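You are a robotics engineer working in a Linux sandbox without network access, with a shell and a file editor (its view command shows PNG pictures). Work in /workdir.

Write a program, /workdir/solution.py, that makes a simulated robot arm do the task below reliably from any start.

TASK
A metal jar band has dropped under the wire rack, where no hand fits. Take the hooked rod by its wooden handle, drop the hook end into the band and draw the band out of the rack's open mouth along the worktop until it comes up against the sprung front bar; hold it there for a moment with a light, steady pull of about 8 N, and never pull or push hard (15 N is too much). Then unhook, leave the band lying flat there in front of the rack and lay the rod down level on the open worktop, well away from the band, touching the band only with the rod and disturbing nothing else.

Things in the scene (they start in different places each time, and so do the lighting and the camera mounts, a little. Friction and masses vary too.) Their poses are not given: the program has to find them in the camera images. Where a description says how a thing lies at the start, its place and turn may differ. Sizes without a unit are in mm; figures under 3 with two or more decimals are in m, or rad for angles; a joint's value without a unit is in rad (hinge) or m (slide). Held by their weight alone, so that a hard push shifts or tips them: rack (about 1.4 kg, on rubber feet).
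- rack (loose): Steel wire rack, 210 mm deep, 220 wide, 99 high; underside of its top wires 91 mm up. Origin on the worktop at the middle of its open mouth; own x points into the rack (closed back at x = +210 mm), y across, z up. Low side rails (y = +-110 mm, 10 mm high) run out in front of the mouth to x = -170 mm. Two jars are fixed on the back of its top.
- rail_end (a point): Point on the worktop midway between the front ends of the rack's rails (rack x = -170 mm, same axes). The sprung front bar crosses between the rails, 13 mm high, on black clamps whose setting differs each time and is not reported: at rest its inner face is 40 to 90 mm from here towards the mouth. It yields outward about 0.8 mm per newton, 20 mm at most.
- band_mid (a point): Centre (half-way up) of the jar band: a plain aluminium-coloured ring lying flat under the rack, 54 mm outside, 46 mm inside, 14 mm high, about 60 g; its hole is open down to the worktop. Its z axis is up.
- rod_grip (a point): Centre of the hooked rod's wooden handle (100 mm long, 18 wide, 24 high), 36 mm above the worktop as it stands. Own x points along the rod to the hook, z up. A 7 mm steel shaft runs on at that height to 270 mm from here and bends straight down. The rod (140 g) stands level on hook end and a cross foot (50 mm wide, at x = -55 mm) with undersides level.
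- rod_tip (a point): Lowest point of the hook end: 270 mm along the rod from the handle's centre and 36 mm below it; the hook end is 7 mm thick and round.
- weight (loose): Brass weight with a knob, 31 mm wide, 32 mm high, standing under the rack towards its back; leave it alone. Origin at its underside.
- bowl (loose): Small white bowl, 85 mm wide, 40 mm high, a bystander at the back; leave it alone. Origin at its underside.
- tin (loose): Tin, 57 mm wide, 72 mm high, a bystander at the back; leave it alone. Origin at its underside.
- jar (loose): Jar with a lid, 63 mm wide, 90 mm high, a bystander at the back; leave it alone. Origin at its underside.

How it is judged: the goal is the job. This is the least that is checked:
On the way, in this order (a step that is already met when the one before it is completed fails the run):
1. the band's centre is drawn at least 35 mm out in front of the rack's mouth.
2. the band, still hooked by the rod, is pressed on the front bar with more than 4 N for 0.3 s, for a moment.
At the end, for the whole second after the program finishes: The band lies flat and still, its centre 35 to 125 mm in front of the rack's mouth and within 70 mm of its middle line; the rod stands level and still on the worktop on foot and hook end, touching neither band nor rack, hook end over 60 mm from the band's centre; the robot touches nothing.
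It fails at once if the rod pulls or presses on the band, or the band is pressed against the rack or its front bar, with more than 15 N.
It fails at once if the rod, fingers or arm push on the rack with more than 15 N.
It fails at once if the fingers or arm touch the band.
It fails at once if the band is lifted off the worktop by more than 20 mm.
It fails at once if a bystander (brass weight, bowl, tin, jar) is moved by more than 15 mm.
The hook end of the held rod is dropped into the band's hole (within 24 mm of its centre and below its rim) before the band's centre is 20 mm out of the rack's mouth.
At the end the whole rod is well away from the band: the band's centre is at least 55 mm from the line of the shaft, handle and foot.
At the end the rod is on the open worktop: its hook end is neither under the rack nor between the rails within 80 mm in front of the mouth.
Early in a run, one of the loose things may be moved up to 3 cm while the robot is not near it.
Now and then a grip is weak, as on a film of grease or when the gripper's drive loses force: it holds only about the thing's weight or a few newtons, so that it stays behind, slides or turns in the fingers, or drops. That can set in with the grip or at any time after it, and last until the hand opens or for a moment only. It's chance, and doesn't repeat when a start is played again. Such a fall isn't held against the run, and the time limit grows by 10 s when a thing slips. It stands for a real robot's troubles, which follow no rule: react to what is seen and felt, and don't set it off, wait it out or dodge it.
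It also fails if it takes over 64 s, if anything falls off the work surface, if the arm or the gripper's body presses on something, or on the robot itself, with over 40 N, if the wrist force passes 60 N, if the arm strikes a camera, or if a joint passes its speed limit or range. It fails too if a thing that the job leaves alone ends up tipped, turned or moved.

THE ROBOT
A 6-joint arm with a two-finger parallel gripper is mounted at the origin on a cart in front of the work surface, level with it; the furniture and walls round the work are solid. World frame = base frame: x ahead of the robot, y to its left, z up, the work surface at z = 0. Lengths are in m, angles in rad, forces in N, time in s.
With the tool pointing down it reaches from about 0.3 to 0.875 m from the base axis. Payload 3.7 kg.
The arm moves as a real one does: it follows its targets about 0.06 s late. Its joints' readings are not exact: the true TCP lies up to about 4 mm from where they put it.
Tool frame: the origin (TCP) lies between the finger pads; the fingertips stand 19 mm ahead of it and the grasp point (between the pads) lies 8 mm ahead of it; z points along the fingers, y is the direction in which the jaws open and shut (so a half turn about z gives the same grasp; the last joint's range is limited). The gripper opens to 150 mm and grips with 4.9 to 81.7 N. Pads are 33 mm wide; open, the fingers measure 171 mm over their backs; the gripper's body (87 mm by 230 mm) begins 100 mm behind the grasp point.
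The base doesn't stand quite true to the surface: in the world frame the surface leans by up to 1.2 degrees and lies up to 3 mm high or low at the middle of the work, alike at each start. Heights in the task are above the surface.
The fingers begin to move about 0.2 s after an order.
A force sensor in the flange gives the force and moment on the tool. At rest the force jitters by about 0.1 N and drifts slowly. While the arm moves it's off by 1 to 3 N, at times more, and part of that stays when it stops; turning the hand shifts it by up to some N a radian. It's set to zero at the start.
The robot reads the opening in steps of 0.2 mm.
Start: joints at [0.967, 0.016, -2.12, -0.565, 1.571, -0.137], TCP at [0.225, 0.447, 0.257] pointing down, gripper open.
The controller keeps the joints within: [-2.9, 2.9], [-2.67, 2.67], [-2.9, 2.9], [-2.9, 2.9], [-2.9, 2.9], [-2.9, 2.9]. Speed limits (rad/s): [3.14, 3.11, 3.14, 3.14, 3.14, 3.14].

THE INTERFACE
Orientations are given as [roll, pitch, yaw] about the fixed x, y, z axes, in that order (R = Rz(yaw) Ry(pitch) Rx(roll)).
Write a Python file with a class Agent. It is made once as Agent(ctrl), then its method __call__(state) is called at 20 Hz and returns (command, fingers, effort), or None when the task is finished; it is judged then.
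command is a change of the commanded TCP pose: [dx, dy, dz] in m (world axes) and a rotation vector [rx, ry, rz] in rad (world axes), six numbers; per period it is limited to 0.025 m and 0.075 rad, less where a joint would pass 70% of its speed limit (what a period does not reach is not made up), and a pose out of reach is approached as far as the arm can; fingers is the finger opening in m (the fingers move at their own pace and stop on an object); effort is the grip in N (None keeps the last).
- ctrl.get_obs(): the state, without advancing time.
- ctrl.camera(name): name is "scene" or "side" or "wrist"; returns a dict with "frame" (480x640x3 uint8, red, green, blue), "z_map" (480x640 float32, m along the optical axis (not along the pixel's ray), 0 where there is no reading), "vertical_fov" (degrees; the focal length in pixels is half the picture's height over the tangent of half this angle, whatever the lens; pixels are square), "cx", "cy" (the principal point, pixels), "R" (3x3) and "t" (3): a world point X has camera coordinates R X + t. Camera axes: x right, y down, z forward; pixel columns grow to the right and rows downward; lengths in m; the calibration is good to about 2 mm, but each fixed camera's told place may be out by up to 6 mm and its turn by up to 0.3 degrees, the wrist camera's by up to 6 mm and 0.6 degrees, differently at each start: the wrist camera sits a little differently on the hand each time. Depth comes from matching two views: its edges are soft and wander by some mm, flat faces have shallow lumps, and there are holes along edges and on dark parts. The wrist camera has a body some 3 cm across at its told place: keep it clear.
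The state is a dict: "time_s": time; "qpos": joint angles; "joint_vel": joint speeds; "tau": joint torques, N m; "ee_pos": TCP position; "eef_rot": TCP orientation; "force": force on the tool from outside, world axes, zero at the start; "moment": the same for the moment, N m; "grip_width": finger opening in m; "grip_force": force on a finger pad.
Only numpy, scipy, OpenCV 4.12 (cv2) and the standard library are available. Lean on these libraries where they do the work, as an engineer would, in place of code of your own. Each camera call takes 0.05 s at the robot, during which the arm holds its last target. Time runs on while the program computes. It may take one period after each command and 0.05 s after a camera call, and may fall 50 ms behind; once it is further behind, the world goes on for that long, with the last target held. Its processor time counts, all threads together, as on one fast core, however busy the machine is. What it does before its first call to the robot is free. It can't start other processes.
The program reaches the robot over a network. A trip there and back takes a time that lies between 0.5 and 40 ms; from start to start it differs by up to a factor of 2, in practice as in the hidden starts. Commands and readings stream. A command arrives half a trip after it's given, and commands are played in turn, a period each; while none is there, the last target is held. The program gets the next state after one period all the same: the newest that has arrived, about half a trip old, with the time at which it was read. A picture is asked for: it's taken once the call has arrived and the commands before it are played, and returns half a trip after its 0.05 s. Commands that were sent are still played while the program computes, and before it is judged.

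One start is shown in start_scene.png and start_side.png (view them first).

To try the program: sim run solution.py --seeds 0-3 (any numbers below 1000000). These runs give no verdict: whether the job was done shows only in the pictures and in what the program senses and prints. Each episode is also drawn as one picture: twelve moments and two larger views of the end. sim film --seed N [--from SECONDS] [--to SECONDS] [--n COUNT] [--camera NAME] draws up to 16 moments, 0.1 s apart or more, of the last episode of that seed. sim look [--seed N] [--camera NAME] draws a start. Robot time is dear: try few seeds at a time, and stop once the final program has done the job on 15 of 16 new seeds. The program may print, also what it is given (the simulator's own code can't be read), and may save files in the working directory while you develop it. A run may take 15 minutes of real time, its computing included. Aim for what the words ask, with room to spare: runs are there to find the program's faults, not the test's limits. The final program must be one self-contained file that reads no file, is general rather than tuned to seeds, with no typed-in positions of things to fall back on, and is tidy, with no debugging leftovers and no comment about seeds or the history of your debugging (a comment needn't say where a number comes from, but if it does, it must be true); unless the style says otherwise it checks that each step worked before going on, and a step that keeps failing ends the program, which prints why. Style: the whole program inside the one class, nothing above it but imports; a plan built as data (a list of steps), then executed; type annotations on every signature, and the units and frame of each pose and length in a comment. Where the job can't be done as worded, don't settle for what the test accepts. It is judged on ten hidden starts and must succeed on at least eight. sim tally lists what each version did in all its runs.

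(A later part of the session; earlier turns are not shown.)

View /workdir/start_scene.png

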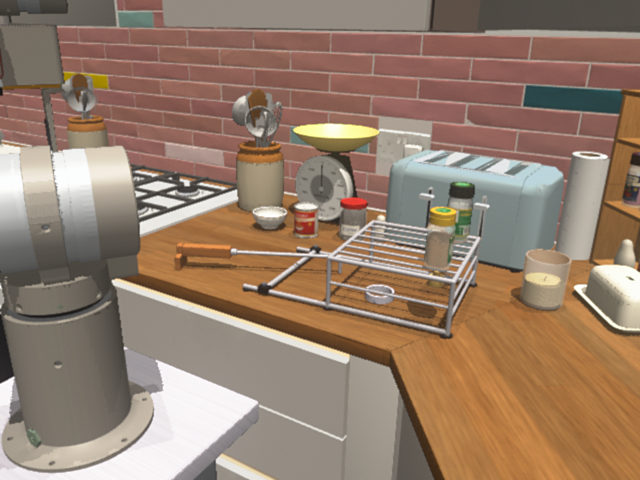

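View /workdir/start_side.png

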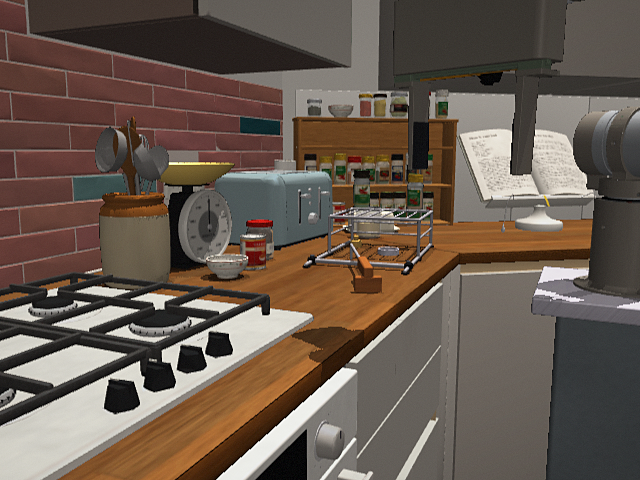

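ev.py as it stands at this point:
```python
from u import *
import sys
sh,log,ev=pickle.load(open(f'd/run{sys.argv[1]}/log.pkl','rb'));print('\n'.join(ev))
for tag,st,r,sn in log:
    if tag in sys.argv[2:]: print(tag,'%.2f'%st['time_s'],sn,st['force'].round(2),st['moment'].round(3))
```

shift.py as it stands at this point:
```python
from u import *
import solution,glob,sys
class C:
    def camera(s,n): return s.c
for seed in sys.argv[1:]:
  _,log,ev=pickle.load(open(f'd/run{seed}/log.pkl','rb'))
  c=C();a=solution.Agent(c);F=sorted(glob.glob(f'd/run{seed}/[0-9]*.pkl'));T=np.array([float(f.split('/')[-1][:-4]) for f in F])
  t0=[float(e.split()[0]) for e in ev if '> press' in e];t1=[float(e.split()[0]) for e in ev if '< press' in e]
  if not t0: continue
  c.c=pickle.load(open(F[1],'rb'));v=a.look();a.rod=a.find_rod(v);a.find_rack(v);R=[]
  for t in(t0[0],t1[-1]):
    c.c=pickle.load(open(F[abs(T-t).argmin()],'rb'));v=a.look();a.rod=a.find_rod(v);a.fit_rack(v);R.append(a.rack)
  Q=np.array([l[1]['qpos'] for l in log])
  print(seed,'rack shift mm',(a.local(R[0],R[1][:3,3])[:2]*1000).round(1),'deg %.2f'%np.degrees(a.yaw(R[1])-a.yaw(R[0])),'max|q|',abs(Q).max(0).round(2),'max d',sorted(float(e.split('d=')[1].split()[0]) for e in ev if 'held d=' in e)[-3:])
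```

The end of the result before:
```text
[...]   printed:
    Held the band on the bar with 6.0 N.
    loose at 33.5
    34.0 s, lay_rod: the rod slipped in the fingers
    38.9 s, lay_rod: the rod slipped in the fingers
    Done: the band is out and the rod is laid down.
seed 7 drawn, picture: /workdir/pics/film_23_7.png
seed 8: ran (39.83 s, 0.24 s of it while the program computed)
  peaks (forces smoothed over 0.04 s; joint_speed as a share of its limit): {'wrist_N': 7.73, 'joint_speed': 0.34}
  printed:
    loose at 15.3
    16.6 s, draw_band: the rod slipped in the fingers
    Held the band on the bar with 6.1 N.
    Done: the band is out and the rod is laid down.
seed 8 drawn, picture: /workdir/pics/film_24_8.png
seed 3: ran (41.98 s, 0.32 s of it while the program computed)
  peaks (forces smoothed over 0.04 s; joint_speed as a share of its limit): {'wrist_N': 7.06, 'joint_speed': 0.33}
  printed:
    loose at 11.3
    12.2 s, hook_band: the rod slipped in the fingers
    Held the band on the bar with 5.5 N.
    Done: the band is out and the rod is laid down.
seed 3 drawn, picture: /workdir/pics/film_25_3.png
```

```bash
cd /workdir; python3 ev.py 7 | awk '$1>31' | cut -c1-125; python3 ev.py 3 | awk '$1>10&&$1<22' | cut -c1-125; python3 shift.py 2 7 8 3; sim film --seed 7 --from 33 --to 41 --n 12 --camera wrist;  cp $(ls -t pics/part* | head -1) m.png
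```

View /workdir/m.png

```text
32.19 < press_band [ 0.5192  0.0173 -1.5489  0.002   0.0108]
32.19 > unhook
32.19 held d=0.3 [ 0.1709 -0.003   0.1999] [ 0.5192  0.0171 -1.5498  0.0018  0.0107] 69.98301386833191 0.017794
32.19 band [-0.0682  0.0175  0.0072] hook [-0.0761  0.0191 -0.002 ] bar -0.0983
32.80 held d=0.4 [ 0.171  -0.0029  0.1995] [ 0.5175  0.0089 -1.5502  0.0044  0.0095] 69.9823522567749 0.017794
33.35 held d=0.4 [ 0.1709 -0.0029  0.1999] [ 0.5188  0.0096 -1.5499  0.0321  0.0112] 69.98298525810242 0.017794
33.35 band [-0.0684  0.0165  0.0071] hook [-0.0686  0.0185 -0.002 ] bar -0.0983
33.35 < unhook [ 0.5188  0.0096 -1.5499  0.0321  0.0112]
33.35 > lay_rod
33.95 held d=31.1 [ 0.1484 -0.0043  0.2213] [ 0.5739  0.0233 -1.4616  0.0001 -0.0004] 70.0 0.018661999999999998
33.95 < lay_rod [ 0.5739  0.0233 -1.4616  0.0001 -0.0004]
33.95 > take_rod
33.95 > stand_rod
33.95 > touch_down
35.26 < touch_down [ 0.5742  0.0233 -1.4623 -0.0038  0.0039]
36.06 < stand_rod [ 0.5742  0.0233 -1.4623 -0.0038  0.0039]
36.56 rod [0.5448 0.2914 0.0373] -1.4681699596967754 [-0.0002 -0.0002]
38.11 held d=0.0 [ 0.172  -0.0025  0.1994] [ 0.5719  0.0227 -1.4629 -0.0006  0.0011] 70.0 0.017794
38.11 < take_rod [ 0.5719  0.0227 -1.4629 -0.0006  0.0011]
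38.11 > lay_rod
38.91 held d=32.3 [ 0.1487 -0.0014  0.2217] [ 0.5711  0.0243 -1.4697  0.     -0.    ] 70.0 0.018011
38.91 < lay_rod [ 0.5711  0.0243 -1.4697  0.     -0.    ]
38.91 > take_rod
38.91 > stand_rod
38.91 > touch_down
39.76 < touch_down [ 0.5706  0.0236 -1.4701 -0.001   0.0024]
40.56 < stand_rod [ 0.5706  0.0236 -1.4701 -0.001   0.0024]
41.06 rod [0.5436 0.2923 0.0371] -1.468272921432645 [ 0.0001 -0.0005]
42.62 held d=0.0 [ 0.172  -0.0024  0.1993] [ 0.5715  0.024  -1.4655 -0.0003  0.0008] 70.0 0.017794
42.62 < take_rod [ 0.5715  0.024  -1.4655 -0.0003  0.0008]
42.62 > lay_rod
43.42 held d=1.2 [ 0.1724 -0.0029  0.1997] [ 0.5729  0.0242 -1.4599  0.0324  0.0109] 70.0 0.017794
43.97 held d=0.4 [ 0.1723 -0.0032  0.1995] [ 0.6279  0.0345 -1.3779  0.0316  0.0094] 70.0 0.017794
44.52 held d=1.3 [ 0.1732 -0.0027  0.1996] [ 0.6836  0.0444 -1.3033  0.0323  0.0091] 70.0 0.017794
44.52 > stand_rod
44.52 > touch_down
46.77 < touch_down [ 0.684   0.0447 -1.3028 -0.0003  0.0036]
47.57 < stand_rod [ 0.684   0.0447 -1.3028 -0.0003  0.0036]
47.57 < lay_rod [ 0.684   0.0447 -1.3028 -0.0003  0.0036]
47.57 > inspect_rod
48.42 rod [0.6124 0.3058 0.0367] -1.3029204862635155 [-0.0002 -0.0004]
48.42 < inspect_rod [ 0.6835  0.0453 -1.3029 -0.0002 -0.0004]
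48.42 > inspect_band
49.52 band [-0.0721  0.0173  0.0081] hook [-0.1012  0.1839 -0.0005] bar -0.0983
49.52 < inspect_band [ 0.6835  0.0453 -1.3029 -0.0007 -0.001 ]
10.29 held d=0.3 [ 0.1724 -0.0017  0.2   ] [ 0.5161  0.0179 -1.4265  0.0317  0.0103] 69.97536420822144 0.017794
10.29 band [ 0.0549 -0.0042  0.007 ] hook [-0.0747 -0.0005 -0.0032] bar -0.1077
11.25 held d=1.2 [ 0.1728 -0.0021  0.2   ] [ 0.5235 -0.0478 -1.4236  0.0319  0.0096] 69.97554302215576 0.017794
12.15 held d=45.1 [0.1286 0.0064 0.202 ] [ 0.519  -0.0814 -1.4676 -0.0002  0.0012] 70.0 0.018661999999999998
12.15 < hook_band [ 0.519  -0.0814 -1.4676 -0.0002  0.0012]
12.15 > take_rod
12.15 > stand_rod
12.15 > touch_down
13.40 < touch_down [ 0.5194 -0.0808 -1.4671 -0.004   0.0034]
14.20 < stand_rod [ 0.5194 -0.0808 -1.4671 -0.004   0.0034]
14.70 rod [0.4921 0.187  0.0397] -1.4681538719615757 [-0.0008  0.0011]
16.26 held d=0.0 [ 0.1724 -0.0013  0.1992] [ 0.5211 -0.0814 -1.4617  0.0001  0.0003] 70.0 0.017794
16.26 < take_rod [ 0.5211 -0.0814 -1.4617  0.0001  0.0003]
16.26 > swing_rod
16.26 < swing_rod [ 0.5211 -0.0814 -1.4617  0.0001  0.0003]
16.26 > hook_band
16.26 band [ 0.0545 -0.0038  0.0077] hook [ 0.0242 -0.0099 -0.0036] bar -0.1077
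17.11 held d=0.3 [ 0.1725 -0.0016  0.1993] [ 0.522  -0.0807 -1.4606  0.0324  0.0111] 70.0 0.017794
17.77 held d=0.9 [ 0.1724 -0.0019  0.1992] [ 0.5197 -0.0333 -1.4382  0.0325  0.0104] 70.0 0.017794
18.42 held d=0.6 [ 0.1725 -0.0017  0.1994] [ 0.5165  0.0127 -1.4274  0.0315  0.0089] 70.0 0.017794
18.42 band [ 0.057  -0.0044  0.007 ] hook [-0.0695 -0.0009 -0.0032] bar -0.1077
19.38 held d=0.2 [ 0.1727 -0.0016  0.1994] [ 0.5236 -0.0512 -1.4282  0.0317  0.0097] 70.0 0.017794
20.23 held d=1.4 [ 0.1724 -0.001   0.1994] [ 0.5312 -0.112  -1.4295  0.0318  0.0103] 70.0 0.017794
20.23 > touch_down
2 rack shift mm [-1.1 -0.2] deg -0.07 max|q| [0.97 1.12 2.49 2.41 1.57 2.34] max d [1.3, 2.0, 32.4]
7 rack shift mm [-0.8  0.1] deg 0.10 max|q| [0.97 0.86 2.61 1.95 1.57 2.36] max d [1.6, 31.1, 32.3]
8 rack shift mm [-0.7 -0. ] deg 0.03 max|q| [0.97 0.82 2.41 1.41 1.57 2.14] max d [1.2, 1.2, 53.1]
3 rack shift mm [-1.5  0.1] deg 0.12 max|q| [0.97 0.86 2.4  1.51 1.57 2.27] max d [1.5, 1.6, 45.1]
picture: /workdir/pics/part_2_7.png
```

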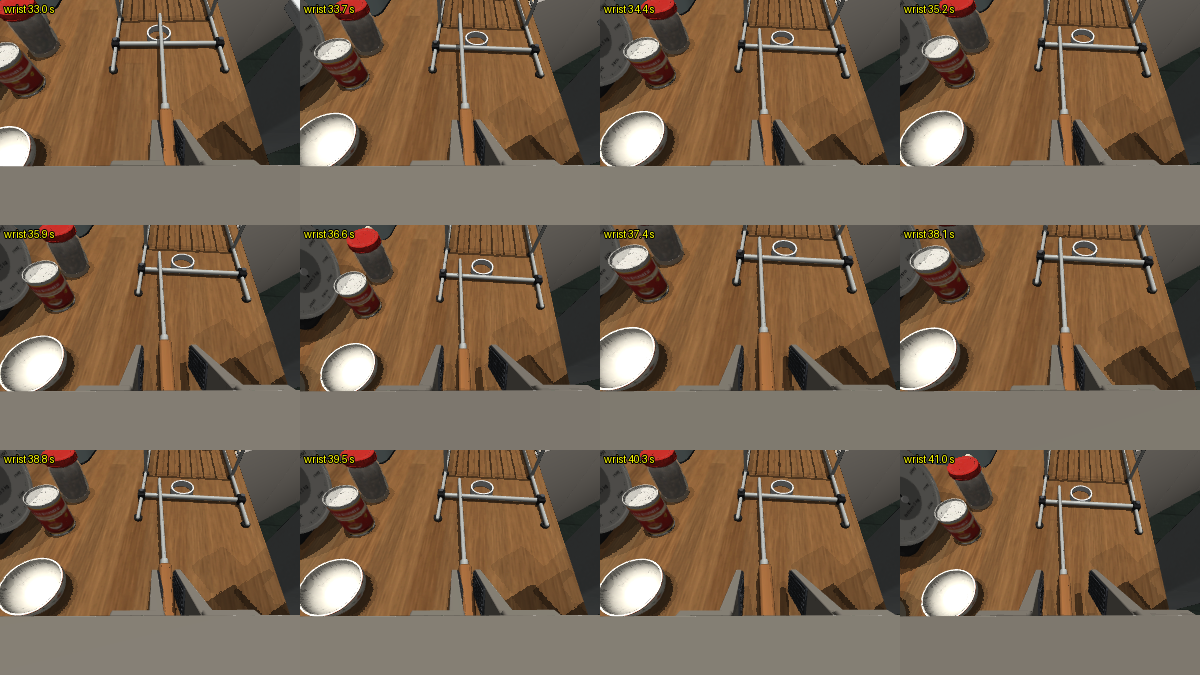

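```bash
cd /workdir; sed -n 1,400p solution.py; awk 'length>100{print FILENAME": "FNR}' solution.py
```

```text
from collections.abc import Callable, Generator
from types import SimpleNamespace

import cv2
import numpy as np
from scipy import ndimage
from scipy.optimize import least_squares
from scipy.spatial.transform import Rotation


class Agent:
    """Draws a jar band out from under a wire rack with a hooked rod.

    The hand holds the rod leaning towards the hook, so that the wrist camera sees rod,
    band and front bar in one picture and its mounting error cancels between them.

    Units are m, rad, N and s. A pose is a 4x4 matrix, in the world frame unless said
    otherwise. Heights are above the worktop. The rod and rack frames are those of the task.
    A stance is a pose of the rod as five numbers:
    [hook x, hook y (m, world), yaw (rad, world), hook height, foot height (m)].
    """

    # The rod: m, rod frame.
    HOOK = np.array([0.270, 0.0, -0.036])
    FOOT = np.array([-0.055, 0.0, -0.036])
    HANDLE_END = 0.045      # where the handle's top is seen to end
    HANDLE_TOP = 0.012
    SHAFT_RADIUS = 0.0035
    GRASP_X = 0.015

    # The rack: m, rack frame; the heights are those of the wires' axes.
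    RACK_DEPTH = 0.210
    RAIL_END = -0.170
    RAIL_Y = 0.110
    RAIL_Z = 0.006
    TOP_Z = 0.095
    BAR_RADIUS = 0.005

    # The band: m.
    BAND_OUTER = 0.027
    BAND_INNER = 0.023
    BAND_HEIGHT = 0.014

    # The hand.
    LEAN = 0.70             # rad, of the fingers from the vertical towards the hook
    LEAN_CRAMPED = 0.35     # rad, the same where the full lean would cramp the arm
    PAD_AHEAD = 0.008       # m, grasp point along tool z
    OPENING = 0.060         # m, between the fingers when open
    GRIP_FORCE = 70.0       # N
    WRIST_BEHIND = 0.26     # m, from the TCP back along tool z to the wrist's centre
    WRIST_REACH = 0.44      # m, from the base axis to the wrist: nearer, the arm is cramped

    # Heights of the carried rod: m above the worktop.
    HOOK_RAISED = 0.032     # clears band, bar and clamps, with the shaft under the rack's top
    HOOK_LOWERED = 0.002
    FOOT_RAISED = 0.010

    # Forces in N and moments in N m.
    PULL = 8.0
    BUMP_FORCE = 6.0
    BUMP_MOMENT = 0.5
    TOUCH_MOMENT = 0.10
    YIELD = 0.0009          # m per N: the bar's spring and a little give in rod and arm

    # Top-down maps cover the arm's reach: corner and cell size in m, world x and y.
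    MAP_CORNER = np.array([0.25, -0.55])
    MAP_CELL = 0.003
    MAP_SHAPE = (220, 400)

    TRIES = 4

    # ------------------------------------------------------------------ plan

    def __init__(self, ctrl: object) -> None:
        cv2.setNumThreads(1)
        self.ctrl = ctrl
        self.state: dict = {}
        self.fingers = 0.150                    # m, ordered opening
        self.mount = np.eye(4)                  # pose of the tool in the wrist camera's frame
        self.plane = np.zeros(3)                # worktop: world z = plane . (x, y, 1), m
        self.free = np.zeros(self.MAP_SHAPE)    # map: 1 where the worktop is free
        self.rack = np.eye(4)                   # pose
        self.bar_x = 0.0                        # m, rack frame: axis of the front bar at rest
        self.band = np.zeros(3)                 # m, world: the band's centre
        self.rod = np.eye(4)                    # pose as last seen
        self.held: np.ndarray | None = None     # pose of the rod in the tool frame
        self.firm = False                       # the rod is held and has not slipped
        self.lean = self.LEAN                   # rad, of the present grasp
        self.jaws_y = 0.0                       # m, tool frame: where the camera sees the jaws meet
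        # Each step: its action, whether it needs the rod in hand, where to resume if it fails.
        plan = [
            (self.survey, False, self.survey),
            (self.take_rod, False, self.take_rod),
            (self.swing_rod, True, self.swing_rod),
            (self.hook_band, True, self.swing_rod),
            (self.draw_band, True, self.hook_band),
            (self.press_band, True, self.hook_band),
            (self.unhook, True, self.unhook),
            (self.lay_rod, True, self.lay_rod),
            (self.inspect_rod, False, self.lay_rod),
            (self.inspect_band, False, self.swing_rod),
        ]
        self.commands = self.execute(plan)

    def __call__(self, state: dict) -> tuple[np.ndarray, float, float] | None:
        self.state = state
        command = next(self.commands, None)
        return None if command is None else (command, self.fingers, self.GRIP_FORCE)

    def execute(self, plan: list[tuple[Callable, bool, Callable]]) -> Generator:
        """Run the steps; one that finds it has not worked raises RuntimeError."""
        actions = [step[0] for step in plan]
        failures = [0] * len(plan)
        index = 0
        while index < len(plan):
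            action, needs_rod, resume = plan[index]
            try:
                if needs_rod and not self.firm:
                    yield from self.take_rod()
                yield from action()
                index += 1
            except RuntimeError as reason:
                failures[index] += 1
                print(f"{self.state['time_s']:.1f} s, {action.__name__}: {reason}")
                if failures[index] == self.TRIES:
                    print(f"Giving up: {action.__name__} failed {self.TRIES} times.")
                    return
                index = actions.index(resume)
        print("Done: the band is out and the rod is laid down.")

    # ------------------------------------------------------------------ steps

    def survey(self) -> Generator:
        """Look down on the worktop and find rod, rack and free room."""
        yield from self.wait(0.05)
        self.mount = np.linalg.inv(self.camera_pose(self.ctrl.camera("wrist"))) @ self.tool()
        # m, world: a lookout ahead of the robot, short of the wall cupboards.
        yield from self.glide(self.pose([0.44, 0.10, 0.30], self.leaning(0.08)), 0.35)
        view = self.look()
        self.rod = self.find_rod(view)
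        self.find_rack(view)
        self.map_worktop(view)

    def take_rod(self) -> Generator:
        """Grip the handle; a rod that has slipped in the fingers is first stood down."""
        if self.held is not None:
            yield from self.stand_rod()
        self.fingers = self.OPENING
        above = self.pose([0, 0, 0.050])                    # m, world
        for _ in range(3):
            aimed = self.rod
            yield from self.glide(above @ self.choose_grasp(), 0.25)
            view = self.look()
            self.rod = self.find_rod(view)
            if self.apart(aimed, self.rod) < 0.020:         # m
                break
        self.map_things(view)
        yield from self.glide(self.choose_grasp(), 0.08, True)
        yield from self.move_fingers(0.0)
        if not 0.014 < self.state["grip_width"] < 0.022:    # m, round the handle's width
            yield from self.move_fingers(self.OPENING)
            raise RuntimeError("the fingers missed the handle")
        self.track_rod(self.look())
        self.jaws_y = self.held[1, 3]
        self.firm = True

    def swing_rod(self) -> Generator:
        """If the rod could not be taken at the full lean, swing it round and take it again."""
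        if self.lean == self.LEAN:
            return
        yield from self.raise_hook()
        # m, rack frame: between the front bar and the mouth.
        yield from self.carry(self.in_line([self.bar_x / 2, 0], self.HOOK_RAISED), 0.12)
        yield from self.take_rod()

    def hook_band(self) -> Generator:
        """Carry the hook in through the mouth and lower it into the band's hole."""
        if self.is_hooked():
            return
        yield from self.raise_hook()
        # m, rack frame: from here the band shows beyond the hook.
        yield from self.carry(self.in_line([-0.070, 0], self.HOOK_RAISED), 0.12)
        view = self.look()
        self.fit_rack(view)
        self.find_band(view)
        centre = self.local(self.rack, self.band)[:2]
        yield from self.carry(self.in_line(centre, self.HOOK_RAISED), 0.10)
        yield from self.touch_down(self.FOOT_RAISED)
        self.check_grip()
        if not self.is_hooked():
            raise RuntimeError("the hook did not go into the band")

    def draw_band(self) -> Generator:
        """Drag the band along the worktop to just short of the front bar."""
        yield from self.carry(np.r_[self.stance()[:3], self.HOOK_LOWERED, self.FOOT_RAISED], 0.04)
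        # m, rack frame: where the hook is when the band meets the bar, well between the rails.
        meet = self.bar_x + self.BAR_RADIUS + self.BAND_OUTER - self.BAND_INNER + self.SHAFT_RADIUS
        across = np.clip(self.local(self.rack, self.band)[1], -0.035, 0.035)
        yield from self.carry(self.in_line([meet + 0.010, across], self.HOOK_LOWERED), 0.06)
        if not self.is_hooked():
            raise RuntimeError("the band did not follow the hook")

    def press_band(self) -> Generator:
        """Pull the band on the sprung bar, hold it there, and ease off.

        The last part of the pull is measured out by the spring's yield. Chasing the force
        instead would drag along a rack whose feet hold less than the pull.
        """
        outward = -self.rack[:3, 0]                         # unit vector, world
        start = self.tool()
        try:
            zero = yield from self.meet_bar(outward)
            self.check_grip()
            pull = (yield from self.mean_pull(outward, 0.3)) - zero
            for _ in range(2):
                lacking = np.clip(self.PULL - pull, 0, 4)   # N
                # The pull tends to lift hook and band; a little descent keeps them down.
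                shift = lacking * self.YIELD * (outward - [0, 0, 0.15])     # m, world
                yield from self.glide(self.pose(shift) @ self.tool(), 0.004)
                pull = (yield from self.mean_pull(outward, 0.2)) - zero
                if not 0.3 < self.PULL - pull < 0.35 * lacking:             # there, or rack sliding
                    break
            pull = (yield from self.mean_pull(outward, 0.8)) - zero
        finally:
            yield from self.glide(start, 0.015)
        if not 4.5 < pull < 11:                             # N
            self.check_grip()
            raise RuntimeError(f"the pull was {pull:.1f} N")
        print(f"Held the band on the bar with {pull:.1f} N.")

    def unhook(self) -> Generator:
        """Centre the hook in the hole, so that it does not rub, and lift it out."""
        self.check_grip()
        if self.is_hooked():
            yaw = self.stance()[2]
            yield from self.carry(np.r_[self.band[:2], yaw, 0.004, self.FOOT_RAISED], 0.04)
        yield from self.raise_hook()
        self.find_band(self.look())

    def lay_rod(self) -> Generator:
        """Stand the rod on the open worktop, away from the band."""
        yield from self.raise_hook()
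        yield from self.carry(np.r_[self.resting_place(), self.HOOK_RAISED, self.FOOT_RAISED], 0.12)
        yield from self.stand_rod()

    def inspect_rod(self) -> Generator:
        """Take the hand away and check that the rod stands level."""
        yield from self.glide(self.pose([0, 0, 0.08]) @ self.tool(), 0.12)      # m, world
        self.rod = self.find_rod(self.look())
        if np.abs(self.stance()[3:]).max() > 0.006:         # m
            raise RuntimeError("the rod does not stand level on the worktop")

    def inspect_band(self) -> Generator:
        """Check that the band lies flat in front of the rack."""
        # m, rack frame: looking down between the rails.
        lookout = self.rack @ self.pose([self.RAIL_END - 0.06, 0, 0.15], self.leaning(self.LEAN))
        yield from self.glide(lookout, 0.2)
        self.find_band(self.look())
        x, y, _ = self.local(self.rack, self.band)          # m, rack frame
        if not (-0.125 < x < -0.035 and abs(y) < 0.070):
            raise RuntimeError("the band does not lie in front of the rack")

    # ------------------------------------------------------------------ handling the rod

    def stance(self) -> np.ndarray:
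        """The rod's present stance."""
        rod = self.rod if self.held is None else self.tool() @ self.held
        hook, foot = self.world(rod, self.HOOK), self.world(rod, self.FOOT)
        return np.r_[hook[:2], self.yaw(rod), self.height(hook), self.height(foot)]

    def is_roomy(self, hooks: np.ndarray, yaw: float) -> np.ndarray:
        """Whether the arm has room for the full lean, for hook x, y (m) and yaw (rad), world."""
        behind = self.HOOK[0] - self.GRASP_X + self.WRIST_BEHIND * np.sin(self.LEAN)
        wrists = hooks - behind * np.array([np.cos(yaw), np.sin(yaw)])
        return np.linalg.norm(wrists, axis=-1) > self.WRIST_REACH

    def choose_grasp(self) -> np.ndarray:
        """Choose the lean for the standing rod and return the tool pose that grips it."""
        stance = self.stance()
        self.lean = self.LEAN if self.is_roomy(stance[:2], stance[2]) else self.LEAN_CRAMPED
        return (self.rod @ self.pose([self.GRASP_X, 0, 0], self.leaning(self.lean))
                @ self.pose([0, -self.jaws_y, -self.PAD_AHEAD]))

    def tool_for(self, stance: np.ndarray) -> np.ndarray:
        """The tool pose that gives the held rod a stance."""
        x, y, yaw, hook_height, foot_height = stance
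        pitch = np.arcsin((foot_height - hook_height) / (self.HOOK[0] - self.FOOT[0]))
        hook = self.on_worktop(x, y, yaw) @ self.pose([0, 0, hook_height], [0, pitch, 0])
        return hook @ self.pose(-self.HOOK) @ np.linalg.inv(self.held)

    def in_line(self, place: list[float] | np.ndarray, hook_height: float) -> np.ndarray:
        """The stance pointing into the rack with the hook over place (m, rack x and y)."""
        hook = self.world(self.rack, np.r_[place, 0])
        return np.r_[hook[:2], self.yaw(self.rack), hook_height, self.FOOT_RAISED]

    def is_hooked(self) -> bool:
        """Look whether the hook is inside the band, at least half-way down."""
        try:
            self.find_band(self.look())
        except RuntimeError:
            return False
        stance = self.stance()
        return bool(np.linalg.norm(stance[:2] - self.band[:2]) < self.BAND_OUTER - 0.001
                    and stance[3] < self.BAND_HEIGHT / 2)

    def carry(self, goal: np.ndarray, speed: float) -> Generator:
        """Bring the rod to a stance (speed in m/s) in short legs, checking the grip after each."""
        start = self.stance()
        change = goal - start
        legs = 1 + int(max(np.linalg.norm(change[:2]) / 0.065, abs(change[2]) / 0.35))  # m, rad
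        for leg in range(1, legs + 1):
            yield from self.glide(self.tool_for(start + change * leg / legs), speed, True)
            self.check_grip()

    def raise_hook(self) -> Generator:
        """Lift the rod to its carrying heights."""
        stance = self.stance()
        if stance[3] < self.HOOK_RAISED - 0.004:            # m
            yield from self.carry(np.r_[stance[:3], self.HOOK_RAISED, self.FOOT_RAISED], 0.025)

    def touch_down(self, foot_height: float) -> Generator:
        """With the foot at a height (m), lower the hook until the moment shows that it rests."""
        stance = self.stance()
        stance[3:] = min(stance[3], 0.022), foot_height     # m: above whatever it could land on
        yield from self.glide(self.tool_for(stance), 0.02)
        jaws = self.tool()[:3, 1]                           # unit vector, world
        moments = [self.state["moment"] @ jaws] * 7
        while stance[3] > -0.004 and moments[-1] - np.mean(moments[-7:-3]) < self.TOUCH_MOMENT:
            before = self.tool_for(stance)
            stance[3] -= 0.001 if stance[3] > 0.003 else 0.0004             # m per period
            yield self.change(before, self.tool_for(stance))
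            moments.append(self.state["moment"] @ jaws)
        yield from self.wait(0.2)

    def stand_rod(self) -> Generator:
        """Set the rod on its foot and hook and let go."""
        self.firm = False
        yield from self.touch_down(0.003)                   # m: the foot settles as the pads part
        self.rod, self.held = self.tool() @ self.held, None
        yield from self.move_fingers(self.OPENING)

    def check_grip(self) -> None:
        """Look, and fail if the rod has moved in the fingers or the grip is weak."""
        view, before = self.look(), self.held
        self.firm = False
        self.track_rod(view)
        if self.apart(before, self.held) > 0.005:           # m
            raise RuntimeError("the rod slipped in the fingers")
        if self.is_weak():
            raise RuntimeError("the grip has lost its force")
        self.firm = True

    def track_rod(self, view: SimpleNamespace) -> None:
        """Measure how the rod lies in the hand."""
        self.rod = self.fit_rod(view, self.rod if self.held is None else view.tool @ self.held)
        self.held = np.linalg.inv(view.tool) @ self.rod

    def apart(self, first: np.ndarray, second: np.ndarray) -> float:
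        """The larger of the hook's and the foot's shift between two poses of the rod, m."""
        ends = np.array([self.HOOK, self.FOOT])
        return np.linalg.norm(self.world(first, ends) - self.world(second, ends), axis=1).max()

    def resting_place(self) -> np.ndarray:
        """Hook x, y (m) and yaw (rad), world, of a near and roomy place away from the band."""
        now, room_map = self.stance(), self.room()
        hooks = self.cell_centres(np.argwhere(room_map > 0.02)[::7])
        behind = np.linspace(0, self.HOOK[0] - self.FOOT[0], 14)    # m from the hook
        breadth = np.r_[np.zeros(13), 0.020]                        # m more room for the foot
        places = []
        for yaw in np.linspace(-1.3, 1.3, 27):              # the handle stays on the robot's side
            along = np.array([np.cos(yaw), np.sin(yaw)])
            cells = self.cells(hooks[:, None] - behind[:, None] * along)
            room = (room_map[cells[..., 0], cells[..., 1]] - breadth).min(axis=1)
            off_line = np.abs((self.band[:2] - hooks) @ [-along[1], along[0]])
            fit = (room > 0.015) & (off_line > 0.085) & self.is_roomy(hooks, yaw)
            merit = (np.minimum(room, 0.05) - 0.01 * abs(yaw - now[2])
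                     - 0.03 * np.linalg.norm(hooks - now[:2], axis=1))
            places.append(np.c_[merit, hooks, np.full(len(hooks), yaw)][fit])
        places = np.vstack(places)
        if not len(places):
            raise RuntimeError("there is no free place for the rod")
        return places[places[:, 0].argmax(), 1:]

    # ------------------------------------------------------------------ moving and feeling

    def tool(self) -> np.ndarray:
        """The measured pose of the tool."""
        return self.pose(self.state["ee_pos"], self.state["eef_rot"])

    def wait(self, seconds: float) -> Generator:
        """Hold still."""
        for _ in range(round(seconds * 20)):
            yield np.zeros(6)

    def feels_trouble(self, before: dict) -> bool:
        """Whether, since an earlier state, hand or hook has met something or the grip is weak."""
        return bool(np.linalg.norm(self.state["force"] - before["force"]) > self.BUMP_FORCE
                    or abs(self.state["moment"][2] - before["moment"][2]) > self.BUMP_MOMENT
                    or (self.firm and self.is_weak()))

solution.py: 593
```

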